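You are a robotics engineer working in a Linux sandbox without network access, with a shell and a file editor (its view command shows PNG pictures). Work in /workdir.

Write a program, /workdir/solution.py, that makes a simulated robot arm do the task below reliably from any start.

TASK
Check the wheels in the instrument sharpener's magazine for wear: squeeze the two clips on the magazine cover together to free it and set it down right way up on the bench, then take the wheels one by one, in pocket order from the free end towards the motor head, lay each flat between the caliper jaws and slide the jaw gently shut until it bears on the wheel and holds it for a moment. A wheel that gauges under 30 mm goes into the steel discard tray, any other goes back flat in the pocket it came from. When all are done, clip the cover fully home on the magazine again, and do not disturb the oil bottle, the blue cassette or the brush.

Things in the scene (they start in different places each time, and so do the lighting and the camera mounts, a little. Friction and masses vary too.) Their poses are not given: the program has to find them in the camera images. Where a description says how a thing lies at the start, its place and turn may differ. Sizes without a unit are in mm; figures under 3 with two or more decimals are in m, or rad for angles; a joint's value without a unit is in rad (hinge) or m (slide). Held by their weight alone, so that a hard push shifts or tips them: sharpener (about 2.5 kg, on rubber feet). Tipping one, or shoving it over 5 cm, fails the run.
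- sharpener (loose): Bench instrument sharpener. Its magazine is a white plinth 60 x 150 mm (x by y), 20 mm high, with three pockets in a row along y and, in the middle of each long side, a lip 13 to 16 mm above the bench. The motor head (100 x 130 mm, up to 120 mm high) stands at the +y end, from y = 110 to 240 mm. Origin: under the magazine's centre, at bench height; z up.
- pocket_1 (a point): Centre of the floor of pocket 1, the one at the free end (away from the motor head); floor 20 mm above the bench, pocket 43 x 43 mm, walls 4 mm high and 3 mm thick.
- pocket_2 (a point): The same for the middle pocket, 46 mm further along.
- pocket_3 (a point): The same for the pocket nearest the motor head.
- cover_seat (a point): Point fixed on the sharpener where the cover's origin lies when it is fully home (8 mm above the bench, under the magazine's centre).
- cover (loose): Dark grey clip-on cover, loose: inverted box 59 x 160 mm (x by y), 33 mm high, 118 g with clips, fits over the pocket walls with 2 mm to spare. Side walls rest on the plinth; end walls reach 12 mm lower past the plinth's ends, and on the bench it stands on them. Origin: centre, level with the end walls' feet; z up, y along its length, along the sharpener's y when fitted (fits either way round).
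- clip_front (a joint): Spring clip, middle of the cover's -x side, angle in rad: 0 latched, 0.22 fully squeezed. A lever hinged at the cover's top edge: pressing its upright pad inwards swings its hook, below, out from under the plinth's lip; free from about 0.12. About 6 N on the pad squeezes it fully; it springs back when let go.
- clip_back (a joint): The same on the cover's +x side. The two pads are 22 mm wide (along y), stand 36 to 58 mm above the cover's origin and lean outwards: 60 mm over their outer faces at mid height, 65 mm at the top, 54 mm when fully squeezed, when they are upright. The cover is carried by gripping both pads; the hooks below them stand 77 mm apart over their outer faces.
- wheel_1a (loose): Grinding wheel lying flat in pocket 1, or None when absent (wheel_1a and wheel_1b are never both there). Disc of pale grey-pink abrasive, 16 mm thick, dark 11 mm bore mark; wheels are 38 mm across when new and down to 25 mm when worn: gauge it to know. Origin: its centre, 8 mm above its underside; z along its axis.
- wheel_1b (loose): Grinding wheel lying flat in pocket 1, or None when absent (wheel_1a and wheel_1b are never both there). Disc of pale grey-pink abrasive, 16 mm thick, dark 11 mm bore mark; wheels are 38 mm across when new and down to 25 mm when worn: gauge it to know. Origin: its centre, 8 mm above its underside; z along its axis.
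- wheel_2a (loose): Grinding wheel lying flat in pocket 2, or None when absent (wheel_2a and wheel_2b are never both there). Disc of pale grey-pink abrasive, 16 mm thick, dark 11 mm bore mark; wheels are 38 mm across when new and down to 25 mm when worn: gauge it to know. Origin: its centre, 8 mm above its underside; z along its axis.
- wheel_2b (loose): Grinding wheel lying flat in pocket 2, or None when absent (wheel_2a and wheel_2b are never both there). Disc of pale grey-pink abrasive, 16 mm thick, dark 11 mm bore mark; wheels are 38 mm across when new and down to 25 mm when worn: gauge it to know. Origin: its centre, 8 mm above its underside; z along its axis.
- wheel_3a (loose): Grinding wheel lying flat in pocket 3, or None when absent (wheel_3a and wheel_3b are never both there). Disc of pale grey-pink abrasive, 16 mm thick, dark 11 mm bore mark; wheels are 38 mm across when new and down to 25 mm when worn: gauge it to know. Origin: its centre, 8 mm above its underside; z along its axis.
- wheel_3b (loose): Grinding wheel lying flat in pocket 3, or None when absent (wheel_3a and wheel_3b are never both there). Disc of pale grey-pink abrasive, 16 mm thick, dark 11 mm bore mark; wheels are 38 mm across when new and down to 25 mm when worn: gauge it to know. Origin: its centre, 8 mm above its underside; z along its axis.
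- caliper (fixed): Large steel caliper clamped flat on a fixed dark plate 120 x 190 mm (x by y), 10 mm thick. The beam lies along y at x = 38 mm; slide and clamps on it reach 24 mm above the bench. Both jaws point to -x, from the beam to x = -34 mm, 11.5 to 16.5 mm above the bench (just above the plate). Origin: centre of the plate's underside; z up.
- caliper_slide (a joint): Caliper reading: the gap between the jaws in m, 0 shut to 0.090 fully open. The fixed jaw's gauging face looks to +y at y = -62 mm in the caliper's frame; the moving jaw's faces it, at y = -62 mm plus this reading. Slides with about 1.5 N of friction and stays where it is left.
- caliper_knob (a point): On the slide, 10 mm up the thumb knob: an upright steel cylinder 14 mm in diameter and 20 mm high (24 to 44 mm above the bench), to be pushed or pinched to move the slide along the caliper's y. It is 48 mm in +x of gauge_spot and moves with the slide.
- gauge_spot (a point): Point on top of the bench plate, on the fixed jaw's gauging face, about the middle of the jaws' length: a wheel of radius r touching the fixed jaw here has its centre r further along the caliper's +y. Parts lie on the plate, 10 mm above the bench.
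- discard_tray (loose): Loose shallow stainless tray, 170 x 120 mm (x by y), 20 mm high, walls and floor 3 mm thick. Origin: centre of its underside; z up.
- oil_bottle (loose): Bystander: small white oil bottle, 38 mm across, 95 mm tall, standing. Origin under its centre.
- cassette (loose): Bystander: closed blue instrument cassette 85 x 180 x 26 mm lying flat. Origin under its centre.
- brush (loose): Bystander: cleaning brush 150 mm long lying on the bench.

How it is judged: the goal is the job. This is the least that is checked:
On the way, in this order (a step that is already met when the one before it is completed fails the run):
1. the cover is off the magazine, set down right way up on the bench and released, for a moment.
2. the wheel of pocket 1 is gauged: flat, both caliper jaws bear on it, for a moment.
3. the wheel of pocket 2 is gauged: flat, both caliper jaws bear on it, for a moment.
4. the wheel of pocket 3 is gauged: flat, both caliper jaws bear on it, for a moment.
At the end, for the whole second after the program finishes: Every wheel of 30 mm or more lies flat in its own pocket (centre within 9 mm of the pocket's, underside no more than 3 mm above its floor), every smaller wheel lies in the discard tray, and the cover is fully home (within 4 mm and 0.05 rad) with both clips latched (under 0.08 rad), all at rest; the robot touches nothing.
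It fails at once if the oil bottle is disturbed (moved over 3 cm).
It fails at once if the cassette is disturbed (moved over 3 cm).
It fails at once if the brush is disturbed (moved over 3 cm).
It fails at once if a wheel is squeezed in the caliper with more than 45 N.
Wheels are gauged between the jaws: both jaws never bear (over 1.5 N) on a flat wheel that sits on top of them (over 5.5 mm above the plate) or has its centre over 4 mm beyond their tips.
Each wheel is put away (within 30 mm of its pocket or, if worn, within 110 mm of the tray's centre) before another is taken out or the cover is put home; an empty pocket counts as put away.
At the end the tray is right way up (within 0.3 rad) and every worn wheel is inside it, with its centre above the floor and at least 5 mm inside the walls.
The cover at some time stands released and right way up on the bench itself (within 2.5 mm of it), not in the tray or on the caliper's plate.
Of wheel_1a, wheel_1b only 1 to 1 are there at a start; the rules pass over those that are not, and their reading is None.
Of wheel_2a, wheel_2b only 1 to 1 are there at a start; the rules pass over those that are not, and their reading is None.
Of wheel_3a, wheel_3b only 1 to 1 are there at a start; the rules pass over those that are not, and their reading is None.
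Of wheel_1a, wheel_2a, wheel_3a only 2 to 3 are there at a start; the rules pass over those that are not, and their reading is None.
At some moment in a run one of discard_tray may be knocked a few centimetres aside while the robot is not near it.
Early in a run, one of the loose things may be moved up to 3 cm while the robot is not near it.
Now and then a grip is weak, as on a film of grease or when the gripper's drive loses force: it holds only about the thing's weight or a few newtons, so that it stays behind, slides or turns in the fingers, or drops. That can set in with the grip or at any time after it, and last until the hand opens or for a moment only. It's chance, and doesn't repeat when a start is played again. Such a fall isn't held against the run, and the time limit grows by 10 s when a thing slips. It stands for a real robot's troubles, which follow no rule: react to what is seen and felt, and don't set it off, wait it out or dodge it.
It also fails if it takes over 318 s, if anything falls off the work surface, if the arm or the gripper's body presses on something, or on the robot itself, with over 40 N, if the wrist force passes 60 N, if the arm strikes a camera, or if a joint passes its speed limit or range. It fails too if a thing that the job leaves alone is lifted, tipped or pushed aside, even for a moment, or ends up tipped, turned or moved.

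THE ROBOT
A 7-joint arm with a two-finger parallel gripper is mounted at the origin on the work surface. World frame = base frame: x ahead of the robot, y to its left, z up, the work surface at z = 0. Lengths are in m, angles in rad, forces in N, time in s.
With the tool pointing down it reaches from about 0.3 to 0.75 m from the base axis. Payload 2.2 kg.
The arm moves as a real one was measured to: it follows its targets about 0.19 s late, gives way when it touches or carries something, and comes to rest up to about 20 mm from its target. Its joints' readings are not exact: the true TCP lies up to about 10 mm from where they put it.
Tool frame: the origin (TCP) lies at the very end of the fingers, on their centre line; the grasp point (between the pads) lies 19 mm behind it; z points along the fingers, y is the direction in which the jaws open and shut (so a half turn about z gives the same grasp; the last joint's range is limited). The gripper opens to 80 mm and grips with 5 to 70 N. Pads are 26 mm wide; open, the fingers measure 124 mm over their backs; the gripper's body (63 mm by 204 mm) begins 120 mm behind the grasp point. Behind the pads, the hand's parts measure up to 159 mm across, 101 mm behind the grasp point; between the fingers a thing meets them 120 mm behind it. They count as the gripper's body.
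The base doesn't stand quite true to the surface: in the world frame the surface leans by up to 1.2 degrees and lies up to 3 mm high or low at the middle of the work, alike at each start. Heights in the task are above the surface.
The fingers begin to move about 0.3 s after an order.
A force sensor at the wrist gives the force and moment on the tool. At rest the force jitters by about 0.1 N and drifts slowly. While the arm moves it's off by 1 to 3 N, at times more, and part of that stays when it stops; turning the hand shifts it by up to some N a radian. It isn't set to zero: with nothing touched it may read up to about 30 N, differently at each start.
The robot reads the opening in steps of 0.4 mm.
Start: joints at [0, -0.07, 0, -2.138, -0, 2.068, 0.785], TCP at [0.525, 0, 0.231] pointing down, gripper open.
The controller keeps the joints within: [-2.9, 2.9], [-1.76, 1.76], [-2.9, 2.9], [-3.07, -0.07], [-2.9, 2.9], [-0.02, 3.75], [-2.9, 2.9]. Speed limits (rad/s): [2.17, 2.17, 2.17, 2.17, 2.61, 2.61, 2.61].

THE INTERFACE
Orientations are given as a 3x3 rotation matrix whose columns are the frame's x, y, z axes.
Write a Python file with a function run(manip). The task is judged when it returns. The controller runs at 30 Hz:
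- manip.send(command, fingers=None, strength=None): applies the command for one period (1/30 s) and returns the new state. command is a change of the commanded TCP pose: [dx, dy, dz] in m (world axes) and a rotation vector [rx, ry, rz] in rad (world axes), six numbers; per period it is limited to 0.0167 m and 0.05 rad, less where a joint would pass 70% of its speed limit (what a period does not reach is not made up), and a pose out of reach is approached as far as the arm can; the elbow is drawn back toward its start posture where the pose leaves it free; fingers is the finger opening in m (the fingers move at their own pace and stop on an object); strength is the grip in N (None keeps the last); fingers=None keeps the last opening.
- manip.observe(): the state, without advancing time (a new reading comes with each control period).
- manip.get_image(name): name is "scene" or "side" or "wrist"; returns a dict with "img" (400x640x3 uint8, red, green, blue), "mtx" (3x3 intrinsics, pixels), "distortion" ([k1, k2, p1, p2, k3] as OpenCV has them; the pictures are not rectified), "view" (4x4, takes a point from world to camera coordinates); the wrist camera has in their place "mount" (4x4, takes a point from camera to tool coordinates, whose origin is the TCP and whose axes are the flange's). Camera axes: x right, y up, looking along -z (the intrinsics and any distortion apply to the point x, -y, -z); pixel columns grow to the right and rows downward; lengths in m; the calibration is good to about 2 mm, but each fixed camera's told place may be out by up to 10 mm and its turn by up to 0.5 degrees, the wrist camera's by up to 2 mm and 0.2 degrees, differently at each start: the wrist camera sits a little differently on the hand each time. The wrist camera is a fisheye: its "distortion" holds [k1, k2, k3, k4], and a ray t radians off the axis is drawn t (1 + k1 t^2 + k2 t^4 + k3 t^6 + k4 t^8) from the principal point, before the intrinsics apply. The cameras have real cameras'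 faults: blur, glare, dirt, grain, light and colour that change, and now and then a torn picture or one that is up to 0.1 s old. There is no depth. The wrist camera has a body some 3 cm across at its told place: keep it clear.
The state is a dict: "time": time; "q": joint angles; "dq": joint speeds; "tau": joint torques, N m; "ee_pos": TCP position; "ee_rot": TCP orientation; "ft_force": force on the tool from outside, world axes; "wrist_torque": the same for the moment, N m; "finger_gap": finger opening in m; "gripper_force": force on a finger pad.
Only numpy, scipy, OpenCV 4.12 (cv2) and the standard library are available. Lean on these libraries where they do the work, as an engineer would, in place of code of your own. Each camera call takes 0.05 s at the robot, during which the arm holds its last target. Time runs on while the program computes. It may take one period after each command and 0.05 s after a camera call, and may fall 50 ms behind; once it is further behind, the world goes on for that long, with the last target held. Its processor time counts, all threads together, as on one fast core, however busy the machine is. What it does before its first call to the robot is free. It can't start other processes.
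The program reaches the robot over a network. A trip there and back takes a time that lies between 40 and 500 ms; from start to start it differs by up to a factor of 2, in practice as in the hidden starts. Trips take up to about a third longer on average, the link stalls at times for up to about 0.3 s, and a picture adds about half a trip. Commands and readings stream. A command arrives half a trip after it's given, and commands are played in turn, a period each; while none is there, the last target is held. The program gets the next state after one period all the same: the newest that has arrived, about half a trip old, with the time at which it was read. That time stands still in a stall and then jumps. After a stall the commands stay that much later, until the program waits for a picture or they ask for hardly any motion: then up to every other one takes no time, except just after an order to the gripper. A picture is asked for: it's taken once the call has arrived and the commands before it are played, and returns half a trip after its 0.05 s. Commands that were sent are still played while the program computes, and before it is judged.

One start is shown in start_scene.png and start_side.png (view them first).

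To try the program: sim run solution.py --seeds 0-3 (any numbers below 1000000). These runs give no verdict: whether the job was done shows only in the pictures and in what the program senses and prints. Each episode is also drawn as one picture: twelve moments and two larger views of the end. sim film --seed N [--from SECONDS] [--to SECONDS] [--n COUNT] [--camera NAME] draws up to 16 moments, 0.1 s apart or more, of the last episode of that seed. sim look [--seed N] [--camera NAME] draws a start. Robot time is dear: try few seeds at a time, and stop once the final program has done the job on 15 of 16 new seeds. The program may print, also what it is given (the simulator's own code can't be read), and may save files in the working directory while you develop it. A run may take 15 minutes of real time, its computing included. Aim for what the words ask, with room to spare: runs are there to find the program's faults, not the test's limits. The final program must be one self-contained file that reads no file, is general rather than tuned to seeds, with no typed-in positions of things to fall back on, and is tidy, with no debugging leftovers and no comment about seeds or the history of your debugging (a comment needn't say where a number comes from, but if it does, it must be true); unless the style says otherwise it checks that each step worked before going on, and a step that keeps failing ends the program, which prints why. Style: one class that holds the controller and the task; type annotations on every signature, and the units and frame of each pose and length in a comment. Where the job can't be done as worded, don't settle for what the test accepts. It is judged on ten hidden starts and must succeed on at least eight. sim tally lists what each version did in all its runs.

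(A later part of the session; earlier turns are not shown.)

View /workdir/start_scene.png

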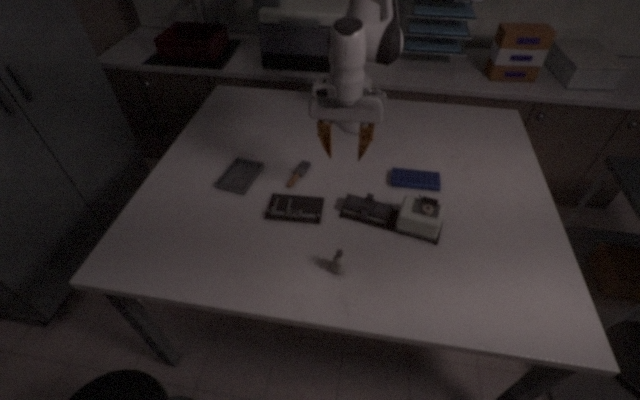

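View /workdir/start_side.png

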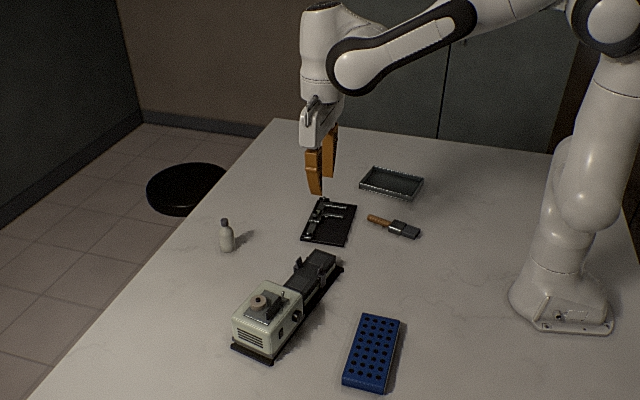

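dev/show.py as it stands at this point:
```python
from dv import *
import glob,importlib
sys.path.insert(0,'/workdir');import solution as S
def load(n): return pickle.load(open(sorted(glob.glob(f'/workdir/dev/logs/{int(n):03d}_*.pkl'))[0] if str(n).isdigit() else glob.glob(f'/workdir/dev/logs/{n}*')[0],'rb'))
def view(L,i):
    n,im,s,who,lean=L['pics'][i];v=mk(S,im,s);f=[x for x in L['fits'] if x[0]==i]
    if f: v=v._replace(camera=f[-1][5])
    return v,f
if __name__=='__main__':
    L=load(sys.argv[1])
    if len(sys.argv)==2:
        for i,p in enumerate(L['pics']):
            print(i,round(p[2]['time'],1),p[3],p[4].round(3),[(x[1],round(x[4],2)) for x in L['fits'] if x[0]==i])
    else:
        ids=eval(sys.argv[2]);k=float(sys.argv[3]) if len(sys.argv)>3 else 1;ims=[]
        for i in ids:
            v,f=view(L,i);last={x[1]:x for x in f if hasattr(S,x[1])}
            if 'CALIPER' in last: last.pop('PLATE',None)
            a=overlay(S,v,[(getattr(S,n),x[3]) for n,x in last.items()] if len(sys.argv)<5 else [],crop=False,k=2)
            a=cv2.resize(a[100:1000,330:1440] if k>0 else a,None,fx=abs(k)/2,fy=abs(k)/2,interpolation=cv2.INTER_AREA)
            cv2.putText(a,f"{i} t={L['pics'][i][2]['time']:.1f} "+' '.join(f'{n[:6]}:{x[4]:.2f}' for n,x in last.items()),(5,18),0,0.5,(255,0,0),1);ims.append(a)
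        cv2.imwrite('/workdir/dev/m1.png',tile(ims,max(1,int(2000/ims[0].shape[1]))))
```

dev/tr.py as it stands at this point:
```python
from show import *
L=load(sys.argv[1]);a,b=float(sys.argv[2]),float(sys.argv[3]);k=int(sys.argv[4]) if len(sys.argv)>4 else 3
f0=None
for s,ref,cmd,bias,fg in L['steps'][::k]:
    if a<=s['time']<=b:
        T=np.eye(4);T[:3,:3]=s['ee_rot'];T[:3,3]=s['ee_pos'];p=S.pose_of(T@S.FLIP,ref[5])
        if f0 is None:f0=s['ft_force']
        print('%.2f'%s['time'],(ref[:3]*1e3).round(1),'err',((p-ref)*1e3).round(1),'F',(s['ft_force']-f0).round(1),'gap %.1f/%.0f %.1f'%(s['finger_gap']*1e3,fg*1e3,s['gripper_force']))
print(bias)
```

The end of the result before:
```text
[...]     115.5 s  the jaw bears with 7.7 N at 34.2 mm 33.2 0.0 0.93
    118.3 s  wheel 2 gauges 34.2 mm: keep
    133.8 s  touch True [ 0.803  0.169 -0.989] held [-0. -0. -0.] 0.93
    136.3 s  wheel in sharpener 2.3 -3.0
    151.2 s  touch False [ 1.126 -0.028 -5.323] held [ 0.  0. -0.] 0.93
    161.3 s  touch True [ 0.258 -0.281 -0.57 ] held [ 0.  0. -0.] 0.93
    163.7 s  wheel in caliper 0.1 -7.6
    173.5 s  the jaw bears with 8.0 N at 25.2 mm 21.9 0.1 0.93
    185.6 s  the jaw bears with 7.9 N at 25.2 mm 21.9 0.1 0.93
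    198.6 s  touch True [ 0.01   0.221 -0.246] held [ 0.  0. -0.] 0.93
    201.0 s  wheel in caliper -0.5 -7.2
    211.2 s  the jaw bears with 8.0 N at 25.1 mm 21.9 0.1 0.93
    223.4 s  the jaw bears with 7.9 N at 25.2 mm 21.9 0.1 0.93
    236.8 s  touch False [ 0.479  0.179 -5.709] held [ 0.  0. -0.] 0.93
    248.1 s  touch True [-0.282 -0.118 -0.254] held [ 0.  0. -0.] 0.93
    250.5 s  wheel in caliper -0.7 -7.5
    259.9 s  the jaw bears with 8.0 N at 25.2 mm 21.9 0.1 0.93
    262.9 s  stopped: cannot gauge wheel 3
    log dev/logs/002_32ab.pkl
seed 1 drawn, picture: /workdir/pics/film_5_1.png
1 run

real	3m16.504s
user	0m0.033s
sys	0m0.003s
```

```bash
cd /workdir/dev; python3 show.py 2 | cut -c1-170 | sed -n 1,60p; python3 tr.py 2 120 153 4
```

```text
0 0.1 _init<run<run<main [0. 0.] []
1 2.6 survey<do_job<run<run [0. 0.] []
2 4.7 survey<do_job<run<run [0. 0.] []
3 7.3 survey<do_job<run<run [0. 0.] [('PLATE', 0.8), ('CLOSED_SHARPENER', 0.92), ('TRAY', 0.63)]
4 10.1 locate<read_caliper<do_job<run [0. 0.] [('PLATE', 0.9), ('PLATE', 0.9), ('PLATE', 0.9), ('CALIPER', 0.99)]
5 11.9 locate<read_caliper<pinch_knob<open_jaw [-0.013  0.005] [('PLATE', 0.99), ('PLATE', 0.99), ('PLATE', 0.99), ('CALIPER', 0.99)]
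6 17.7 locate<read_caliper<open_jaw<do_job [-0.013  0.005] [('PLATE', 0.91), ('CALIPER', 0.97)]
7 22.6 locate<take_cover_off<do_job<run [-0.013  0.005] [('CLOSED_SHARPENER', 0.99), ('CLOSED_SHARPENER', 0.99), ('CLOSED_SHARPENER', 0.99)]
8 23.8 find_cover<take_cover_off<do_job<run [-0.014  0.002] [('COVER', 0.99)]
9 29.7 park_cover<take_cover_off<do_job<run [-0.014  0.002] [('COVER', 0.9)]
10 37.2 find_cover<take_cover_off<do_job<run [-0.014  0.002] [('COVER', 0.92)]
11 40.0 locate<look_at_place<find_wheel<transfer_wheel [-0.014  0.002] [('OPEN_SHARPENER', 0.98), ('BORE', 0.93)]
12 49.8 locate<look_at_place<lay_wheel<transfer_wheel [-0.014  0.002] [('PLATE', 0.97), ('BORE', 0.93)]
13 54.5 locate<look_at_place<find_wheel<transfer_wheel [-0.014  0.002] [('PLATE', 0.97), ('BORE', 0.93)]
14 56.2 locate<read_caliper<pinch_knob<shut_jaw [-0.014  0.002] [('PLATE', 0.97), ('PLATE', 0.97), ('PLATE', 0.97), ('CALIPER', 0.99)]
15 63.7 locate<read_caliper<shut_jaw<check_wheel [-0.013  0.004] [('PLATE', 0.89), ('CALIPER', 0.96), ('BORE', 0.93)]
16 66.8 locate<read_caliper<open_jaw<check_wheel [-0.013  0.004] [('PLATE', 0.91), ('CALIPER', 0.97)]
17 68.4 locate<look_at_place<find_wheel<transfer_wheel [-0.013  0.004] [('PLATE', 0.9), ('BORE', 0.93)]
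18 75.7 locate<look_at_place<lay_wheel<transfer_wheel [-0.013  0.004] [('TRAY', 0.34)]
19 75.8 locate<look_at_place<lay_wheel<transfer_wheel [-0.013  0.004] [('TRAY', 0.47)]
20 77.1 locate<look_at_place<lay_wheel<transfer_wheel [-0.013  0.004] [('TRAY', 0.47)]
21 78.5 locate<look_at_place<lay_wheel<transfer_wheel [-0.013  0.004] [('TRAY', 0.6), ('BORE', 0.93)]
22 84.9 locate<look_at_place<find_wheel<transfer_wheel [-0.013  0.004] [('TRAY', 0.65), ('BORE', 0.93)]
23 90.8 locate<look_at_place<find_wheel<transfer_wheel [-0.013  0.004] [('OPEN_SHARPENER', 0.57), ('BORE', 0.93)]
24 101.1 locate<look_at_place<lay_wheel<transfer_wheel [-0.013  0.004] [('PLATE', 0.98), ('BORE', 0.93)]
25 107.0 locate<look_at_place<find_wheel<transfer_wheel [-0.013  0.004] [('PLATE', 0.98), ('BORE', 0.93)]
26 108.5 locate<read_caliper<pinch_knob<shut_jaw [-0.013  0.004] [('PLATE', 0.98), ('PLATE', 0.98), ('PLATE', 0.98), ('CALIPER', 0.99)]
27 115.4 locate<read_caliper<shut_jaw<check_wheel [-0.013  0.005] [('PLATE', 0.92), ('CALIPER', 0.95), ('BORE', 0.93)]
28 118.3 locate<read_caliper<open_jaw<check_wheel [-0.013  0.005] [('PLATE', 0.92), ('CALIPER', 0.97)]
29 119.8 locate<look_at_place<find_wheel<transfer_wheel [-0.013  0.005] [('PLATE', 0.94), ('BORE', 0.93)]
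30 130.5 locate<look_at_place<lay_wheel<transfer_wheel [-0.013  0.005] [('OPEN_SHARPENER', 0.68), ('BORE', 0.93)]
31 136.3 locate<look_at_place<find_wheel<transfer_wheel [-0.013  0.005] [('OPEN_SHARPENER', 0.67), ('BORE', 0.93)]
32 138.0 locate<look_at_place<find_wheel<transfer_wheel [-0.013  0.005] [('OPEN_SHARPENER', 0.78), ('BORE', 0.93)]
33 147.2 locate<look_at_place<lay_wheel<transfer_wheel [-0.013  0.005] [('PLATE', 0.98), ('BORE', 0.93)]
34 153.7 locate<look_at_place<find_wheel<transfer_wheel [-0.013  0.005] [('PLATE', 0.97), ('BORE', 0.93)]
35 158.8 locate<look_at_place<lay_wheel<transfer_wheel [-0.013  0.005] [('PLATE', 0.97), ('BORE', 0.93)]
36 163.7 locate<look_at_place<find_wheel<transfer_wheel [-0.013  0.005] [('PLATE', 0.97), ('BORE', 0.93)]
37 165.8 locate<read_caliper<pinch_knob<shut_jaw [-0.013  0.005] [('PLATE', 0.98), ('PLATE', 0.98), ('PLATE', 0.98), ('CALIPER', 0.99)]
38 173.3 locate<read_caliper<shut_jaw<check_wheel [-0.012  0.006] [('PLATE', 0.87), ('CALIPER', 0.96), ('BORE', 0.93)]
39 176.5 locate<read_caliper<open_jaw<check_wheel [-0.012  0.006] [('PLATE', 0.89), ('CALIPER', 0.98)]
40 177.8 locate<read_caliper<pinch_knob<shut_jaw [-0.012  0.006] [('PLATE', 0.92), ('PLATE', 0.92), ('PLATE', 0.92), ('CALIPER', 0.97)]
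41 185.5 locate<read_caliper<shut_jaw<check_wheel [-0.013  0.007] [('PLATE', 0.87), ('CALIPER', 0.96), ('BORE', 0.93)]
42 188.7 locate<read_caliper<open_jaw<check_wheel [-0.013  0.007] [('PLATE', 0.91), ('CALIPER', 0.98)]
43 190.2 locate<look_at_place<find_wheel<transfer_wheel [-0.013  0.007] [('PLATE', 0.88), ('BORE', 0.93)]
44 195.6 locate<look_at_place<lay_wheel<transfer_wheel [-0.013  0.007] [('PLATE', 0.97), ('BORE', 0.93)]
45 201.0 locate<look_at_place<find_wheel<transfer_wheel [-0.013  0.007] [('PLATE', 0.97), ('BORE', 0.93)]
46 203.6 locate<read_caliper<pinch_knob<shut_jaw [-0.013  0.007] [('PLATE', 0.98), ('PLATE', 0.98), ('PLATE', 0.98), ('CALIPER', 0.99)]
47 211.1 locate<read_caliper<shut_jaw<check_wheel [-0.013  0.007] [('PLATE', 0.88), ('CALIPER', 0.96), ('BORE', 0.93)]
48 214.3 locate<read_caliper<open_jaw<check_wheel [-0.013  0.007] [('PLATE', 0.91), ('CALIPER', 0.98)]
49 215.6 locate<read_caliper<pinch_knob<shut_jaw [-0.013  0.007] [('PLATE', 0.93), ('PLATE', 0.93), ('PLATE', 0.93), ('CALIPER', 0.97)]
50 223.2 locate<read_caliper<shut_jaw<check_wheel [-0.013  0.008] [('PLATE', 0.87), ('CALIPER', 0.96), ('BORE', 0.93)]
51 226.4 locate<read_caliper<open_jaw<check_wheel [-0.013  0.008] [('PLATE', 0.9), ('CALIPER', 0.97)]
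52 228.0 locate<look_at_place<find_wheel<transfer_wheel [-0.013  0.008] [('PLATE', 0.9), ('BORE', 0.93)]
53 233.2 locate<look_at_place<lay_wheel<transfer_wheel [-0.013  0.008] [('PLATE', 0.96), ('BORE', 0.93)]
54 239.2 locate<look_at_place<find_wheel<transfer_wheel [-0.013  0.008] [('PLATE', 0.97), ('BORE', 0.93)]
55 245.1 locate<look_at_place<lay_wheel<transfer_wheel [-0.013  0.008] [('PLATE', 0.97), ('BORE', 0.93)]
56 250.5 locate<look_at_place<find_wheel<transfer_wheel [-0.013  0.008] [('PLATE', 0.96), ('BORE', 0.93)]
57 252.2 locate<read_caliper<pinch_knob<shut_jaw [-0.013  0.008] [('PLATE', 0.98), ('PLATE', 0.98), ('PLATE', 0.98), ('CALIPER', 0.97)]
58 259.8 locate<read_caliper<shut_jaw<check_wheel [-0.013  0.007] [('PLATE', 0.87), ('CALIPER', 0.96), ('BORE', 0.93)]
59 262.9 locate<read_caliper<open_jaw<check_wheel [-0.013  0.007] [('PLATE', 0.91), ('CALIPER', 0.97)]
120.10 [ 512.1 -188.1   51.4] err [ 0.5 -1.5  8.7 -0.7  2.9 -4.4] F [0. 0. 0.] gap 48.4/48 0.0
120.23 [ 511.6 -187.6   41.7] err [ 0.7 -1.9 17.2 -1.3  1.2 -3.7] F [ 0.2  0.6 -0. ] gap 48.4/48 0.0
120.37 [ 511.3 -187.1   34.3] err [ 0.3 -1.9 19.7 -2.1 -0.7 -2.9] F [0.  0.2 0.4] gap 48.4/48 0.0
120.50 [ 511.1 -186.9   30.9] err [-0.4 -1.2 14.2 -2.2 -0.4 -1.5] F [-0.3  0.5 -0. ] gap 48.4/48 0.0
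120.63 [ 511.1 -186.9   30.6] err [-1.1 -0.5  5.3 -1.8  1.9 -0.3] F [ 0.1 -0.  -0.6] gap 48.4/48 0.0
120.77 [ 511.1 -186.9   30.6] err [-1.7 -0.1 -0.1 -1.1  4.6  0.2] F [ 0.8 -0.  -0.4] gap 48.4/48 0.0
120.90 [ 511.1 -186.9   30.6] err [-2.   0.1 -0.8 -0.7  5.8  0.4] F [ 0.2  0.4 -0.3] gap 48.4/48 0.0
121.03 [ 511.1 -186.9   30.6] err [-2.   0.2 -0.8 -0.6  5.8  0.6] F [ 0.5  0.5 -0.1] gap 48.4/48 0.0
121.17 [ 511.1 -186.9   28.7] err [-1.5  0.2  1.3 -0.7  4.4  0.7] F [ 0.3  0.1 -0.2] gap 48.4/48 0.0
121.30 [ 511.1 -186.9   24.8] err [-0.7 -0.1  5.4 -1.2  1.7  0.4] F [ 0.3  0.4 -0. ] gap 48.4/48 0.0
121.43 [ 511.1 -186.9   20.9] err [-0.4 -0.3  8.9 -1.3  0.4  0.1] F [ 0.3  0.6 -0.1] gap 48.4/48 0.0
121.57 [ 511.1 -186.9   17.1] err [-0.3 -0.3 10.3 -1.2  0.2  0.1] F [-0.2  0.5 -0. ] gap 48.4/48 0.0
121.70 [ 511.1 -186.9   15.1] err [-0.4 -0.1  7.9 -0.9  0.8  0.5] F [ 0.5  0.5 -0. ] gap 48.4/48 0.0
121.83 [ 511.1 -186.9   15.1] err [-0.5  0.1  3.  -0.6  1.4  0.8] F [ 0.1  0.6 -0.5] gap 48.4/48 0.0
121.97 [ 511.1 -186.9   15.1] err [-1.2  0.3  0.   0.2  3.5  0.8] F [-0.2  0.1 -0.7] gap 48.4/48 0.0
122.10 [ 511.1 -186.9   15.1] err [-1.3  0.3 -0.1  0.5  3.7  0.6] F [-0.   0.3 -0.4] gap 48.4/48 0.0
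122.23 [ 511.1 -186.9   15.1] err [-1.1  0.3 -0.1  0.4  2.9  0.5] F [ 0.1 -0.1 -0.4] gap 48.4/48 0.0
122.37 [ 511.1 -186.9   15.1] err [-0.5  0.2  0.1  0.1  1.2  0.5] F [ 0.  -0.1 -0.4] gap 48.4/0 0.0
122.50 [ 511.1 -186.9   15.1] err [-0.4  0.2  0.1  0.1  0.7  0.5] F [-0.2 -0.2 -0.2] gap 48.4/0 0.0
122.63 [ 511.1 -186.9   15.1] err [-0.4  0.2  0.1  0.3  0.6  0.5] F [-0.2  0.1  0. ] gap 48.0/0 0.0
122.77 [ 511.1 -186.9   15.1] err [-0.3  0.2  0.1  0.5  0.5  0.5] F [ 0.  -0.1 -0.2] gap 37.5/0 0.0
122.90 [ 511.1 -186.9   15.1] err [-0.3  0.2  0.1  0.6  0.3  0.4] F [ 0.1 -0.  -0.2] gap 31.0/0 20.0
123.03 [ 510.8 -186.6   16.7] err [-0.  -0.  -1.5  0.2 -0.  -0.1] F [-0.1  0.  -0.2] gap 31.0/0 20.0
123.17 [ 510.8 -186.6   22.1] err [-0.   0.  -6.9  0.5  0.  -0.2] F [ 0.2 -0.2 -0.2] gap 31.0/0 20.0
123.30 [ 510.8 -186.6   30.4] err [  0.2  -0.  -14.7   0.6  -0.6  -0.1] F [ 0.3  0.1 -0.8] gap 31.0/0 20.0
123.43 [ 510.8 -186.6   35.8] err [  0.3   0.1 -16.9   0.9  -0.7   0. ] F [ 0.1  0.5 -1.7] gap 31.0/0 20.0
123.57 [ 510.8 -186.6   37.2] err [  0.2   0.3 -11.1   1.4  -0.3  -0.2] F [ 0.1  0.4 -0.4] gap 31.0/0 20.0
123.70 [ 510.8 -186.6   37.2] err [ 0.6  0.2 -3.2  1.1 -2.1 -0.3] F [ 0.5 -0.3 -0.4] gap 31.0/0 20.0
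123.83 [ 510.8 -186.6   39.1] err [ 1.1  0.1 -1.   0.5 -4.1 -0.4] F [ 0.4  0.7 -0.8] gap 31.0/0 20.0
123.97 [ 510.8 -186.6   45.9] err [ 1.   0.1 -7.5  0.6 -4.1 -0.4] F [ 0.2  0.4 -1.1] gap 31.0/0 20.0
124.10 [ 510.8 -186.6   57.7] err [  0.5   0.3 -19.3   1.   -2.9  -0.4] F [-0.1  0.4 -0.9] gap 31.0/0 20.0
124.23 [ 510.8 -186.6   74.4] err [ -0.5   0.7 -33.1   2.2  -0.   -0.5] F [ 0.8  0.  -1.5] gap 31.0/0 20.0
124.37 [ 510.8 -186.6   91.1] err [ -0.9   0.9 -39.5   3.4   2.4  -0.8] F [ 0.1  0.4 -0.9] gap 31.0/0 20.0
124.50 [ 510.8 -186.6  102.9] err [  0.9   0.2 -33.4   3.    2.7   0.1] F [ 1.3  0.1 -0.4] gap 31.0/0 20.0
124.63 [ 510.8 -186.6  109.7] err [  2.4  -0.4 -20.9   1.9  -0.    0.6] F [ 0.2  0.3 -0.8] gap 31.0/0 20.0
124.77 [ 510.9 -186.3  111.6] err [ 2.1 -0.7 -8.3  1.  -2.8 -2.1] F [-0.   0.  -0.4] gap 31.0/0 20.0
124.90 [ 512.4 -181.4  111.7] err [ -0.2  -5.3  -0.8   0.5  -4.2 -40.6] F [ 0.4  0.4 -0.4] gap 31.0/0 20.0
125.03 [ 515.7 -171.   111.9] err [  -3.   -15.     0.9   -0.8   -5.4 -117.6] F [-0.1 -0.4 -1.2] gap 31.0/0 20.0
125.17 [ 520.7 -155.1  112.2] err [  -6.2  -25.9    0.6   -1.    -5.1 -205.7] F [ 0.5 -0.2 -0. ] gap 31.0/0 20.0
125.30 [ 527.1 -134.6  112.6] err [  -9.3  -36.     0.     0.3   -5.  -288.2] F [ 0.5 -1.4 -0.9] gap 31.0/0 20.0
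125.43 [ 533.6 -113.8  113. ] err [ -11.3  -41.1   -0.6    1.6   -4.5 -330.4] F [-0.3  0.1 -1.2] gap 31.0/0 20.0
125.57 [540.2 -93.  113.5] err [ -12.   -41.1   -1.     2.3   -4.8 -342.5] F [ 1.  -0.9 -1.1] gap 31.0/0 20.0
125.70 [546.7 -72.2 113.9] err [ -13.2  -39.3   -1.3    2.6   -5.1 -344.8] F [ 2.7 -0.7 -0.3] gap 31.0/0 20.0
125.83 [553.2 -51.4 114.3] err [ -15.5  -38.3   -1.5    2.5   -5.5 -345.1] F [ 1.9 -1.2 -1.5] gap 31.0/0 20.0
125.97 [559.7 -30.6 114.7] err [ -15.8  -39.     0.1    1.5  -10.6 -345.1] F [ 2.  -0.6 -1.8] gap 31.0/0 20.0
126.10 [566.2  -9.7 115.1] err [ -13.6  -39.8    0.9    2.   -16.8 -345.1] F [ 3.5 -0.6 -0.1] gap 31.0/0 20.0
126.23 [572.8  11.1 115.6] err [ -13.   -39.8   -0.2    3.9  -16.5 -344.9] F [ 5.1 -1.9 -1. ] gap 31.0/0 20.0
126.37 [579.3  31.9 116. ] err [ -15.2  -39.5   -1.     5.7   -7.1 -344.8] F [ 5.3 -0.6 -1.1] gap 31.0/0 20.0
126.50 [585.8  52.7 116.4] err [ -16.2  -39.5   -0.5    6.2   -3.4 -344.6] F [ 5.9 -0.8 -0.3] gap 31.0/0 20.0
126.63 [592.3  73.5 116.8] err [ -16.6  -39.6   -0.1    6.2   -2.7 -344.4] F [ 6.7 -0.5  0.5] gap 31.0/0 20.0
126.77 [598.9  94.3 117.2] err [ -17.1  -39.9    0.2    6.1   -2.2 -344.1] F [ 7.1  0.6 -0.8] gap 31.0/0 20.0
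126.90 [605.4 115.1 117.7] err [ -17.6  -40.2    0.2    5.9   -1.7 -343.8] F [ 6.3  1.4 -1.2] gap 31.0/0 20.0
127.03 [611.9 135.9 118.1] err [ -18.   -40.5    0.3    5.7   -1.1 -343.5] F [ 6.7  2.3 -0.2] gap 31.0/0 20.0
127.17 [618.4 156.8 118.5] err [ -18.4  -40.9    0.4    5.3   -0.6 -343.2] F [ 6.7  2.9 -0.7] gap 31.0/0 20.0
127.30 [624.8 177.2 118.9] err [ -18.6  -40.9    0.5    4.8   -0.1 -340.1] F [ 7.   4.5 -0.3] gap 31.0/0 20.0
127.43 [629.8 193.2 119.2] err [ -17.4  -36.4    0.7    4.2    0.3 -301.2] F [ 6.3  4.9 -0.3] gap 31.0/0 20.0
127.57 [633.1 203.6 119.5] err [ -14.6  -26.9    0.9    4.     0.6 -227.3] F [ 6.8  5.  -0. ] gap 31.0/0 20.0
127.70 [634.6 208.4 119.6] err [ -10.6  -15.3    0.7    4.2    0.7 -141.2] F [ 7.3  6.1 -0.2] gap 31.0/0 20.0
127.83 [634.7 208.8 118. ] err [ -6.6  -4.    1.7   5.9   1.1 -59.9] F [ 7.   6.5 -0.8] gap 31.0/0 20.0
127.97 [634.7 208.8 112.1] err [ -3.7   2.2   6.9   8.4   0.5 -18.6] F [ 6.3  5.7 -0.7] gap 31.0/0 20.0
128.10 [634.7 208.8 102. ] err [-2.8  1.3 15.   3.3  0.8 -9.5] F [ 5.9  5.4 -0.6] gap 31.0/0 20.0
128.23 [634.7 208.8  89.2] err [ -1.8  -1.2  23.4  -3.3   0.1 -11.3] F [ 6.1  5.9 -0.5] gap 31.0/0 20.0
128.37 [634.7 208.8  80.2] err [ -0.1  -2.6  23.8  -7.5  -3.  -12.2] F [ 6.7  5.3 -0.4] gap 31.0/0 20.0
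128.50 [634.7 208.8  75.4] err [  0.4  -2.9  15.9  -9.8  -3.7 -11.6] F [ 5.8  5.4 -1.1] gap 31.0/0 20.0
128.63 [634.7 208.8  74.6] err [  0.2  -2.9   5.3 -12.1  -2.7 -10.5] F [ 6.6  5.6 -1. ] gap 31.0/0 20.0
128.77 [634.7 208.8  74.6] err [  0.4  -3.2  -0.9 -15.1  -2.2  -9.6] F [ 6.2  5.7 -0.9] gap 31.0/0 20.0
128.90 [634.7 208.8  74.6] err [ -0.4  -2.4  -2.  -11.3   1.2  -4.2] F [ 6.3  5.8 -0.8] gap 31.0/0 20.0
129.03 [634.7 208.8  74.6] err [-1.6 -0.2 -2.2  1.   7.1 -0.1] F [ 6.3  5.8 -0.7] gap 31.0/0 20.0
129.17 [634.7 208.8  74.6] err [-1.3 -0.  -2.   6.1  7.8 -1.6] F [ 6.2  5.9 -0.7] gap 31.0/0 20.0
129.30 [634.7 208.8  74.6] err [ 0.7 -2.1 -1.3 -2.4  0.8 -1.5] F [ 6.4  5.4 -1.1] gap 31.0/0 20.0
129.43 [634.7 208.8  74.6] err [  1.2  -2.4  -0.7 -10.8  -3.4   1.3] F [ 5.6  5.9 -0.9] gap 31.0/0 20.0
129.57 [634.7 208.8  74.6] err [ 0.1  0.7 -0.4 -4.7 -1.2 -2.4] F [ 6.3  5.7 -0.6] gap 31.0/0 20.0
129.70 [634.7 208.8  74.6] err [-0.8  2.7 -0.5  6.7  3.7 -2.3] F [ 5.8  5.8 -0.5] gap 31.0/0 20.0
129.83 [634.7 208.8  74.6] err [-0.1  0.2 -0.7  6.   4.  -0.3] F [ 6.1  5.6 -0.5] gap 31.0/0 20.0
129.97 [634.7 208.8  74.6] err [ 0.9 -3.2 -1.1 -1.8  1.6 -2.4] F [ 6.1  5.6 -1.1] gap 31.0/0 20.0
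130.10 [634.7 208.8  74.6] err [ 1.  -2.9 -1.2 -8.  -0.9  0.5] F [ 5.9  5.9 -1. ] gap 31.0/0 20.0
130.23 [634.7 208.8  74.6] err [ 0.   0.4 -0.9 -5.9 -0.7  2.3] F [ 6.2  5.6 -1. ] gap 31.0/0 20.0
130.37 [634.7 208.8  74.6] err [-0.7  3.  -0.3  3.4  2.1 -4.9] F [ 6.3  6.1 -0.9] gap 31.0/0 20.0
130.68 [634.7 209.   72. ] err [ 1.  -2.4  2.4  1.8  1.6  0.4] F [ 6.1  5.2 -0.9] gap 31.0/0 20.0
130.81 [634.7 209.5  65.3] err [ 1.  -3.1  8.9  0.2  1.3  1.2] F [ 6.2  5.7 -0.6] gap 31.0/0 20.0
130.94 [634.7 210.3  54.8] err [ 0.5 -2.8 18.2 -3.9 -1.1  4.9] F [ 6.2  6.  -0.4] gap 31.0/0 20.0
131.07 [634.7 211.   46.1] err [-0.2 -1.9 21.8 -6.8 -3.6  8.7] F [5.7 5.9 0. ] gap 31.0/0 20.0
131.21 [634.7 211.3  41.5] err [-0.6 -1.6 16.6 -6.7 -3.7  9.2] F [ 5.8  5.9 -0.6] gap 31.0/0 20.0
131.34 [634.7 211.4  40.7] err [-0.8 -1.6  6.8 -4.1 -0.9  6.1] F [ 6.2  6.2 -1.3] gap 31.0/0 20.0
< truncated lines 145-154 >
...1.4  34.4] err [-0.2 -0.2  5.7 -0.2  1.2  0.7] F [ 5.8  5.4 -0.2] gap 31.0/0 20.0
132.81 [634.7 211.4  32.3] err [-0.  -0.6  5.7 -1.   0.8  0.1] F [ 6.1  5.9 -0.4] gap 31.0/0 20.0
132.94 [634.7 211.4  30.1] err [ 0.2 -0.6  5.1 -1.8  0.3 -0.4] F [ 5.9  5.7 -0.6] gap 31.0/0 20.0
133.07 [634.7 211.4  28. ] err [ 0.1 -0.2  4.7 -2.   0.3 -0.7] F [ 6.6  5.7 -0.7] gap 31.0/0 20.0
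133.21 [634.7 211.4  25.9] err [-0.1  0.2  4.9 -0.9  0.9 -1.8] F [ 6.6  5.4 -0.6] gap 31.0/0 20.0
133.34 [634.7 211.4  23.8] err [-0.1  0.3  5.2  0.2  1.3 -2.3] F [ 6.1  5.7 -0.6] gap 31.0/0 20.0
133.47 [634.7 211.4  21.7] err [ 0.4  0.2  7.2  0.7  0.  -0.2] F [6.2 5.9 1.3] gap 31.0/0 20.0
133.61 [634.7 211.4  21.7] err [ 0.7  0.2  7.1 -0.2 -1.2  0.8] F [5.4 5.7 2.5] gap 31.0/0 20.0
133.74 [635.5 211.5  28.7] err [ 0.   0.  -0.  -0.6 -0.2  0.1] F [5.  5.6 3.4] gap 31.0/0 20.0
133.88 [635.5 211.5  28.7] err [ 0.  -0.   0.  -0.7 -0.3 -0.8] F [5.2 6.1 2.4] gap 31.0/45 20.0
134.01 [635.5 211.5  28.7] err [ 0.1 -0.1  0.1 -1.4 -0.6 -1.4] F [6.2 6.1 1.9] gap 31.0/45 20.0
134.14 [635.5 211.5  28.7] err [ 0.1 -0.1  0.1 -1.9 -0.8 -1.7] F [5.6 5.9 1.8] gap 31.0/45 20.0
134.28 [635.5 211.5  28.7] err [ 0.2 -0.2  0.1 -2.3 -0.9 -2. ] F [ 6.1  5.8 -1.1] gap 35.6/45 0.0
134.41 [635.5 211.5  28.7] err [ 0.4 -1.1  0.1 -3.3 -1.2 -2.9] F [ 6.1  5.8 -0.6] gap 44.1/45 0.0
134.54 [635.9 210.5  31.3] err [ 0.1 -0.4 -2.5 -0.3 -0.1 -0.7] F [ 6.1  5.7 -0.7] gap 45.3/47 0.0
134.68 [635.9 210.5  37.9] err [ 0.2 -0.8 -9.1 -1.3 -0.4 -1. ] F [ 6.1  5.8 -0.6] gap 45.3/47 0.0
134.81 [635.9 210.5  48.4] err [  0.6  -0.9 -18.8  -1.7  -1.7  -1. ] F [ 6.3  5.8 -0.9] gap 45.7/47 0.0
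134.94 [635.9 210.5  58. ] err [  0.9  -0.2 -23.9   0.6  -2.3  -3.2] F [ 5.9  5.7 -1.6] gap 47.2/47 0.0
135.07 [635.9 210.5  63.6] err [  0.8   0.3 -19.5   3.   -0.4  -3.5] F [ 6.   6.4 -0.6] gap 47.2/47 0.0
135.21 [635.9 210.5  65.3] err [ 1.3  0.7 -9.4  4.5 -1.  -2.5] F [ 6.   5.5 -0.4] gap 47.2/47 0.0
135.34 [635.5 210.3  68.2] err [ 2.   0.8 -4.4  3.7 -3.6 -4.4] F [ 6.   5.4 -0.2] gap 47.2/47 0.0
135.47 [634.9 210.2  73. ] err [ 2.5  1.1 -6.7  2.1 -5.3 -7.4] F [ 6.1  5.9 -0.3] gap 47.2/47 0.0
135.61 [634.6 210.1  75.1] err [ 1.9  1.4 -8.4  2.6 -3.3 -6.5] F [ 6.5  5.4 -0.4] gap 47.2/47 0.0
135.74 [634.6 210.1  75.1] err [ 1.1  1.4 -6.1  3.2 -1.  -3. ] F [ 6.6  5.9 -0.6] gap 47.2/47 0.0
135.88 [634.6 210.1  75.1] err [ 1.1  1.  -2.6  2.9 -1.7 -2.6] F [ 6.1  5.6 -0.6] gap 47.2/47 0.0
136.01 [634.6 210.1  75.1] err [ 1.4  0.5 -0.3  2.8 -2.9 -3.4] F [ 5.9  5.4 -0.1] gap 47.2/47 0.0
136.32 [634.6 210.3  75.1] err [ 1.1 -0.3 -0.   2.  -1.8 -2.8] F [ 6.2  5.9 -0.3] gap 47.2/52 0.0
136.45 [634.2 213.8  75.1] err [ 1.4 -3.6 -0.   1.9 -1.6 -1.8] F [ 6.1  5.6 -0.1] gap 47.2/52 0.0
136.58 [633.4 221.2  75.1] err [  2.1 -10.6  -0.1   1.3  -1.6  -0.4] F [ 6.   5.4 -0.5] gap 47.2/52 0.0
136.72 [632.3 232.5  75.1] err [  2.3 -19.1  -0.   -0.5  -2.    5.6] F [ 5.9  5.2 -0.3] gap 49.1/52 0.0
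136.85 [631.  244.6  75.1] err [  1.6 -23.9   0.6  -1.   -1.8   9.8] F [ 6.5  5.  -0.1] gap 51.9/52 0.0
136.98 [630.1 253.   75.1] err [  0.8 -21.3   1.3  -1.   -2.    9.3] F [ 6.3  5.5 -0.2] gap 51.9/52 0.0
137.12 [629.6 257.4  75.1] err [ -0.2 -13.5   1.4  -0.8  -2.6   8.9] F [ 6.3  6.1 -0.4] gap 51.9/52 0.0
137.25 [629.6 258.2  75.1] err [-1.1 -4.7  0.9 -0.6 -2.9  9.2] F [ 6.2  6.3 -0.6] gap 51.9/52 0.0
137.38 [629.6 258.2  75.1] err [-1.3 -0.   0.3 -0.6 -3.   9.2] F [ 6.3  5.8 -0.3] gap 51.9/52 0.0
137.52 [629.6 258.2  75.1] err [-0.7  0.4  0.  -0.8 -3.1  9. ] F [ 6.6  5.9 -0.1] gap 51.9/52 0.0
137.65 [629.6 258.2  75.1] err [-0.1 -0.6  0.1 -1.6 -3.2  7.7] F [5.9 5.3 0.1] gap 51.9/52 0.0
137.78 [629.6 258.2  75.1] err [ 0.1 -0.9  0.3 -2.  -3.   6.1] F [ 6.2  5.8 -0.1] gap 51.9/52 0.0
138.10 [629.6 258.1  72.7] err [ 0.1 -0.5  2.9 -1.  -2.4  3.6] F [ 6.2  5.4 -0.3] gap 51.9/52 0.0
138.23 [629.6 258.   66.3] err [-0.  -0.4  9.  -0.8 -1.9  3.4] F [6.2 5.8 0.1] gap 51.9/52 0.0
138.37 [629.6 257.8  56.7] err [-0.7 -0.2 16.9 -0.9  0.7  2.6] F [ 6.5  6.  -0.1] gap 51.9/52 0.0
138.50 [629.6 257.7  49.4] err [-0.7  0.1 19.2 -0.6  2.   2.3] F [5.9 5.4 0.1] gap 51.9/52 0.0
138.63 [629.6 257.6  46. ] err [-0.   0.6 13.8  0.2  1.3  2.5] F [ 6.5  5.3 -0.9] gap 51.9/52 0.0
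138.77 [629.6 257.6  45.7] err [-0.3  0.7  4.6  0.1  2.4  2.7] F [ 5.8  5.9 -0.8] gap 51.9/52 0.0
138.90 [629.6 257.6  45.7] err [-0.8  0.5 -0.6 -0.5  4.4  2.8] F [ 6.6  5.7 -0.9] gap 51.9/52 0.0
139.03 [629.6 257.6  44.8] err [-1.   0.5 -0.1 -0.7  4.9  2.8] F [ 6.4  5.7 -0.4] gap 51.9/52 0.0
139.17 [629.6 257.6  40.9] err [-0.8  0.5  3.9 -0.5  4.4  2.8] F [ 6.4  5.7 -0.2] gap 51.9/52 0.0
139.30 [629.6 257.6  37. ] err [-0.   0.8  7.9  0.6  1.9  2.8] F [6.5 5.7 0.1] gap 51.9/52 0.0
139.43 [629.6 257.6  33.1] err [ 0.3  0.8 10.5  1.1  0.5  2.6] F [ 6.3  5.9 -0. ] gap 51.9/52 0.0
139.57 [629.6 257.6  30.2] err [0.  0.4 9.2 0.8 1.  2.4] F [6.2 6.1 0.1] gap 51.9/52 0.0
139.70 [629.6 257.6  30.2] err [-0.3  0.3  3.9  0.5  2.   2.3] F [ 6.1  6.3 -0.3] gap 51.9/52 0.0
139.83 [629.6 257.6  30.2] err [-0.4  0.1  0.1  0.3  2.9  2.3] F [ 6.6  6.  -0.8] gap 51.9/52 0.0
139.97 [629.6 257.6  30.2] err [-0.4  0.1 -0.4  0.3  2.8  2.3] F [ 6.1  6.1 -0.1] gap 51.9/52 0.0
140.10 [629.6 257.6  30.2] err [-0.3  0.2 -0.3  0.4  2.4  2.3] F [ 6.1  5.8 -0.1] gap 51.9/0 0.0
140.23 [629.6 257.6  30.2] err [-0.1  0.1 -0.3  0.5  1.9  2.1] F [ 6.2  6.  -0.3] gap 51.9/0 0.0
140.37 [629.6 257.6  30.2] err [-0.   0.  -0.3  0.5  1.8  2. ] F [ 6.4  6.  -0.3] gap 51.9/0 0.0
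140.50 [629.6 257.6  30.2] err [ 0.  -0.  -0.3  0.4  1.8  1.9] F [ 6.2  6.  -0.1] gap 49.9/0 0.0
140.63 [629.6 257.6  30.2] err [ 0.  -0.  -0.3  0.4  1.8  1.9] F [ 6.5  6.1 -0.3] gap 37.9/0 0.0
140.77 [629.6 257.6  30.2] err [ 0.  -0.1 -0.3  0.4  1.8  1.9] F [ 6.   5.9 -0.4] gap 24.8/0 0.1
140.90 [629.6 257.6  30.2] err [ 0.  -0.1 -0.3  0.4  1.7  1.9] F [ 6.3  6.1 -0.5] gap 21.7/0 20.0
141.03 [629.6 257.6  32.4] err [ 0.  -0.  -2.5 -0.   0.2  0. ] F [ 6.4  5.9 -0.1] gap 21.7/0 20.0
141.17 [629.6 257.6  38.8] err [-0.   0.  -8.8  0.1  0.6  0. ] F [ 6.4  5.9 -0.3] gap 21.7/0 20.0
141.30 [629.6 257.6  46.8] err [  0.3   0.1 -16.2   0.6   0.4   0. ] F [ 6.2  5.9 -0.7] gap 21.7/0 20.0
141.43 [629.6 257.6  51.2] err [  0.5   0.2 -16.4   0.9  -0.3   0. ] F [ 6.1  6.1 -0.7] gap 21.7/0 20.0
141.57 [629.6 257.6  52. ] err [ 0.3  0.2 -9.2  0.7 -0.7  0.1] F [ 6.   6.3 -0.6] gap 21.7/0 20.0
141.70 [629.6 257.6  52. ] err [ 0.4  0.3 -1.9  1.  -2.1  0.3] F [ 6.5  6.2 -0.3] gap 21.7/0 20.0
141.83 [629.6 257.6  54.5] err [ 0.6  0.5 -1.7  1.3 -3.1  0.4] F [ 6.4  5.8 -0.2] gap 21.7/0 20.0
141.97 [629.6 257.6  61.1] err [ 0.5  0.3 -8.3  1.1 -2.8  0.3] F [ 6.3  5.9 -0.3] gap 21.7/0 20.0
142.10 [629.6 257.6  71.7] err [  0.2   0.2 -18.8   0.7  -2.    0.2] F [ 6.5  5.9 -0.8] gap 21.7/0 20.0
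142.23 [629.6 257.6  86.1] err [ -0.4  -0.2 -29.9  -0.4   0.    0.1] F [ 6.6  6.  -1.3] gap 21.7/0 20.0
142.37 [629.6 257.6  98.8] err [  0.6   0.  -31.9  -1.3   1.1  -0.3] F [ 6.2  5.9 -0.6] gap 21.7/0 20.0
142.50 [629.6 257.6 107.4] err [  2.3   0.4 -24.6  -1.4  -0.4  -0.8] F [ 5.9  6.1 -0.6] gap 21.7/0 20.0
142.63 [629.6 257.6 112. ] err [  2.7   0.5 -14.   -0.6  -2.2  -1.6] F [6.7 5.7 0.2] gap 21.7/0 20.0
142.77 [629.3 256.4 112.7] err [ 2.6  1.6 -4.6  0.2 -3.2  5.8] F [ 6.5  5.4 -0.2] gap 21.7/0 20.0
142.90 [627.5 249.5 112.9] err [ 4.   8.5 -0.2  0.9 -3.9 54.3] F [ 5.6  5.6 -0.4] gap 21.7/0 20.0
143.03 [624.  236.4 113.1] err [  7.4  20.7  -0.4   2.   -3.3 135.6] F [ 6.3  6.6 -0.7] gap 21.7/0 20.0
143.17 [618.9 217.1 113.4] err [ 11.2  33.1  -2.7  -0.8   1.1 223.7] F [ 6.4  6.4 -0.6] gap 21.7/0 20.0
143.30 [612.7 194.  113.9] err [ 15.8  43.2  -4.3  -3.1   1.8 297.2] F [ 6.7  6.1 -1.5] gap 21.7/0 20.0
143.43 [606.6 170.9 114.3] err [ 19.4  47.   -4.   -5.3   0.6 328.6] F [ 6.7  4.9 -0.5] gap 21.7/0 20.0
143.57 [600.4 147.8 114.7] err [ 20.8  46.5  -3.   -8.1  -0.1 337. ] F [ 7.7  5.2 -0.3] gap 21.7/0 20.0
143.70 [594.3 124.7 115.1] err [ 20.7  45.4  -2.   -9.9   0.1 338.9] F [ 7.5  4.8 -0.2] gap 21.7/0 20.0
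143.83 [588.1 101.5 115.5] err [ 19.8  44.6  -1.6 -10.3   1.  339.3] F [ 7.4  3.1 -1.4] gap 21.7/0 20.0
143.97 [582.   78.4 115.9] err [ 18.8  43.9  -1.5 -10.6   2.  339.2] F [ 7.   2.3 -0.6] gap 21.7/0 20.0
144.10 [575.8  55.3 116.4] err [ 17.9  43.4  -1.5 -10.8   2.9 339.1] F [ 6.9  2.3 -0.5] gap 21.7/0 20.0
144.23 [569.7  32.2 116.8] err [ 17.   43.1  -1.5 -10.9   3.8 339. ] F [ 6.8  1.8 -0.6] gap 22.4/0 5.3
144.37 [563.5   9.1 117.2] err [ 16.2  43.   -1.4 -10.7   4.6 338.9] F [ 5.5  1.7 -1.3] gap 22.4/0 5.2
144.50 [557.4 -14.  117.6] err [ 15.4  43.   -1.3  -9.8   5.4 338.5] F [ 5.9 -1.1 -0.9] gap 22.4/0 5.2
144.63 [551.2 -37.1 118. ] err [ 14.7  43.2  -1.2  -8.2   6.  338. ] F [ 5.3 -0.2 -0.1] gap 22.4/0 5.2
144.77 [545.1 -60.3 118.4] err [ 14.1  43.5  -1.1  -6.2   6.4 337.4] F [ 3.7  0.7 -0.1] gap 22.4/0 5.2
144.90 [538.9 -83.4 118.9] err [ 13.5  43.9  -1.   -4.2   6.6 336.7] F [ 4.6 -0.6 -1.4] gap 22.4/0 5.2
145.03 [ 532.8 -106.5  119.3] err [ 13.   44.4  -0.8  -2.2   6.6 336.2] F [ 3.  -0.5  0.5] gap 22.4/0 5.2
145.17 [ 526.6 -129.6  119.7] err [ 12.5  44.8  -0.7  -0.5   6.7 335.7] F [2.7 0.4 0.1] gap 22.4/0 5.2
145.30 [ 520.6 -152.3  120.1] err [ 11.8  44.8  -0.5   0.8   7.3 332.7] F [ 1.4 -1.6 -0. ] gap 22.4/0 5.2
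145.43 [ 515.9 -170.1  120.4] err [ 10.   39.6  -0.1   1.4   7.1 294.4] F [ 2.  -0.3  0. ] gap 22.4/0 5.2
145.57 [ 512.8 -181.6  120.6] err [  6.9  28.9   0.2   1.2   6.6 221.4] F [ 1.  -1.1  0. ] gap 22.4/0 5.2
145.70 [ 511.4 -187.   120.7] err [  2.8  16.3   0.3   1.2   6.6 136. ] F [ 0.6 -1.  -0.2] gap 22.4/0 5.2
145.83 [ 511.3 -187.4  119.1] err [-1.2  5.   1.9  1.6  6.8 55.4] F [-0.  -0.7 -0.3] gap 22.4/0 5.2
145.97 [ 511.3 -187.4  113.2] err [-3.2 -0.7  7.7  2.1  6.9 14.6] F [ 0.5 -0.2 -0.6] gap 22.4/0 5.2
146.10 [ 511.3 -187.4  103.1] err [-2.7 -1.  17.3  2.7  4.4  8.1] F [ 0.5  0.2 -0.2] gap 22.4/0 5.2
146.23 [ 511.3 -187.4   88.7] err [-0.9 -0.3 27.5  0.7 -0.4 10.6] F [ 0.5  0.7 -0.3] gap 22.4/0 5.2
146.37 [ 511.3 -187.4   75.3] err [-0.3  0.5 31.3 -0.6 -2.3 10.8] F [-0.4  0.4 -0.2] gap 22.4/0 5.2
146.50 [ 511.3 -187.4   66.2] err [-0.4  1.1 26.2 -0.9 -1.8  7.2] F [ 0.1  0.4 -0.2] gap 22.4/0 5.2
146.63 [ 511.3 -187.4   61.4] err [-1.   1.1 16.3 -1.7  1.   3.7] F [ 0.5  0.4 -0.8] gap 22.4/0 5.2
146.77 [ 511.3 -187.4   60.6] err [-1.2  0.7  6.1 -2.6  4.   2.2] F [ 1.   0.2 -0.5] gap 22.4/0 5.2
146.90 [ 511.3 -187.4   60.6] err [-1.2  0.4  0.3 -2.4  5.6  2. ] F [ 0.1  0.6 -0.6] gap 22.4/0 5.2
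147.03 [ 511.3 -187.4   60.6] err [-1.5  0.8 -0.7  0.1  6.2  1.5] F [ 0.2  0.5 -0.7] gap 22.4/0 5.2
147.34 [ 511.3 -187.3   59. ] err [-0.4  0.9  0.6  3.6  2.1  0.2] F [ 0.1  0.1 -0.4] gap 22.4/0 5.2
147.47 [ 511.3 -187.1   53.3] err [-0.3  0.6  6.4  3.8  1.3 -0.1] F [-0.   0.4 -0.3] gap 22.4/0 5.2
147.61 [ 511.4 -186.7   43.3] err [ 0.1  0.7 16.1  4.7 -0.   0.6] F [ 0.1  0.2 -0.1] gap 22.4/0 5.2
147.74 [ 511.5 -186.2   33.4] err [ 0.6  0.8 22.9  4.9 -2.8  1.3] F [ 0.1  0.9 -0.2] gap 22.4/0 5.2
147.88 [ 511.6 -186.    27.6] err [ 0.1  0.8 20.   3.6 -3.7  2. ] F [-0.2  0.3 -0.6] gap 22.4/0 5.2
148.01 [ 511.6 -185.9   26. ] err [-0.7  0.9 10.2  2.5 -1.   3. ] F [ 0.1  1.  -0.9] gap 22.4/0 5.2
148.14 [ 511.6 -185.9   26. ] err [-1.3  1.2  1.7  2.5  1.9  3.9] F [ 0.2  0.  -0.4] gap 22.4/0 5.2
148.28 [ 511.6 -185.9   26. ] err [-2.   1.8 -1.3  4.5  4.4  3.9] F [ 0.3  0.4 -0.7] gap 22.4/0 5.2
148.41 [ 511.6 -185.9   26. ] err [-2.   1.8 -1.4  5.7  4.1  3.3] F [ 0.1  0.3 -0.5] gap 22.4/0 5.2
148.54 [ 511.6 -185.9   26. ] err [-2.1  1.6 -1.5  6.   4.1  1.8] F [ 0.2  0.3 -0.3] gap 22.4/0 5.2
148.68 [ 511.6 -185.9   26. ] err [-2.5  0.6 -1.4  0.4  6.2 -1. ] F [-0.   0.2 -0.4] gap 22.4/0 5.2
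148.81 [ 511.6 -185.9   26. ] err [-1.6  0.3 -1.2 -3.6  4.6 -0.2] F [-0.5  0.4 -0.7] gap 22.4/0 5.2
148.94 [ 511.6 -185.9   26. ] err [-0.5  1.4 -1.2 -0.3  1.6 -0.1] F [-0.4  0.6 -0.7] gap 22.4/0 5.2
149.07 [ 511.6 -185.9   26. ] err [ 0.2  1.3 -1.   3.1 -0.6 -1.9] F [ 0.2  0.3 -0.4] gap 22.4/0 5.2
149.21 [ 511.6 -185.9   26. ] err [ 0.5  0.4 -0.6  3.8 -1.9 -3.8] F [ 0.2  0.  -0.5] gap 22.4/0 5.2
149.34 [ 511.6 -185.9   26. ] err [ 0.3 -0.5 -0.5 -0.2 -0.6  1.9] F [-0.1  0.6 -0.2] gap 22.4/0 5.2
149.47 [ 511.6 -185.9   26. ] err [ 0.2 -0.8 -0.5 -2.7  0.4  6.4] F [ 0.3  0.3 -0.6] gap 22.4/0 5.2
149.61 [ 511.6 -185.9   23.9] err [ 0.5  0.1  1.6 -1.7 -0.   4.6] F [-0.   0.2 -0.5] gap 22.4/0 5.2
149.74 [ 511.6 -185.9   21.8] err [ 0.8  1.1  3.6  0.3 -0.6 -1.2] F [-0.4  0.  -0.5] gap 22.4/0 5.2
149.88 [ 511.6 -185.9   19.7] err [ 0.7  1.1  5.6  2.1 -0.9 -2.9] F [ 0.3  0.3 -0.4] gap 22.4/0 5.2
150.01 [ 511.6 -185.9   17.6] err [ 0.3  0.9  6.5  3.9 -0.4 -4.5] F [ 0.1 -0.  -0.5] gap 22.4/0 5.2
150.14 [ 511.6 -185.9   15.5] err [ 0.1  0.5  6.   4.1 -0.3 -5. ] F [-0.6  0.1 -0.3] gap 22.4/0 5.2
150.28 [ 511.6 -185.9   13.3] err [-0.1 -0.2  5.1  0.4  1.1  0.3] F [-0.2  0.6 -0.7] gap 22.4/0 5.2
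150.41 [ 511.6 -185.9   11.2] err [-0.4 -0.6  4.7 -2.6  2.4  5.2] F [-0.1  0.5 -0.1] gap 22.4/0 5.2
150.54 [ 511.6 -185.9    9.1] err [-0.1 -0.1  5.4 -1.4  1.5  5.3] F [-0.   0.6  0.6] gap 22.4/0 5.2
150.68 [ 511.6 -185.9    7. ] err [0.2 0.2 6.4 0.8 0.2 4.5] F [0.  0.5 0.6] gap 22.4/0 5.2
150.81 [ 511.6 -185.9    7. ] err [ 0.2  0.   4.6  1.7 -0.5  3.7] F [0.1 0.4 0.4] gap 22.8/0 5.2
150.94 [ 511.6 -185.9    7. ] err [ 0.3 -0.1  2.6  1.2 -1.   2. ] F [-0.3  0.9  2.5] gap 23.2/0 6.0
151.07 [ 511.6 -185.9    7. ] err [ 1.  -0.2  2.7  0.5 -3.  -2.9] F [-0.1  0.5  2.2] gap 23.2/0 5.2
151.21 [ 512.6 -186.2    9.7] err [ 0.1  0.2  0.   0.1 -0.2 -0.7] F [0.  0.1 1.9] gap 23.2/0 5.2
151.34 [ 512.6 -186.2    9.7] err [ 0.3  0.6 -0.   0.5 -0.3 -0.2] F [0.3 0.1 1.7] gap 23.2/36 5.3
151.47 [ 512.6 -186.2    9.7] err [ 0.4  0.9 -0.   1.1 -0.6 -0.2] F [0.3 0.3 1.8] gap 23.2/36 5.2
151.61 [ 512.6 -186.2    9.7] err [ 0.4  0.9 -0.   1.8 -0.8 -0.4] F [-0.   0.4  1.9] gap 23.6/36 3.9
151.74 [ 512.6 -186.2    9.7] err [ 0.6  1.   0.1  2.3 -1.3 -0.5] F [0.4 0.2 1.6] gap 33.3/36 1.0
151.88 [ 513.2 -185.1   11.3] err [ 0.1  0.1 -1.6  0.3 -0.2 -0. ] F [0.6 0.1 1.3] gap 35.6/38 0.9
152.01 [ 513.2 -185.1   17.1] err [ 0.2  0.2 -7.3  0.8 -0.5  0.1] F [ 0.5 -0.2  0.9] gap 36.0/38 0.8
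152.14 [ 513.2 -185.1   27.1] err [  0.9   0.4 -16.1   0.7  -2.5   0.8] F [ 0.3  0.1 -0.4] gap 36.0/38 0.0
152.28 [ 513.2 -185.1   38.9] err [  0.7   0.2 -24.4  -1.6  -1.    3.1] F [ 0.2  0.3 -0.6] gap 37.5/38 0.0
152.41 [ 513.2 -185.1   46.8] err [ -0.    0.1 -24.   -3.2   1.9   1.1] F [-0.2  0.4 -0.8] gap 37.9/38 0.0
152.54 [ 513.2 -185.1   50.5] err [  0.    0.4 -15.5  -3.    1.1   0.6] F [ 0.3  1.  -0.8] gap 37.9/38 0.0
152.68 [ 513.  -185.4   52.2] err [ 0.7  0.7 -6.3 -2.8 -2.3  0.7] F [ 0.   0.3 -0.3] gap 37.9/38 0.0
152.81 [ 512.2 -186.3   57.2] err [ 1.8  1.5 -5.6 -2.  -6.5 -0.3] F [-0.1  0.7 -0.1] gap 37.9/38 0.0
152.94 [ 511.7 -187.    60.5] err [ 1.6  1.7 -7.6 -1.6 -6.3 -0.2] F [ 0.4  0.2 -0.7] gap 37.9/38 0.0
[-0.0905  0.0516 -0.0072  0.0505 -0.0127 -0.0121 -0.0398]
```

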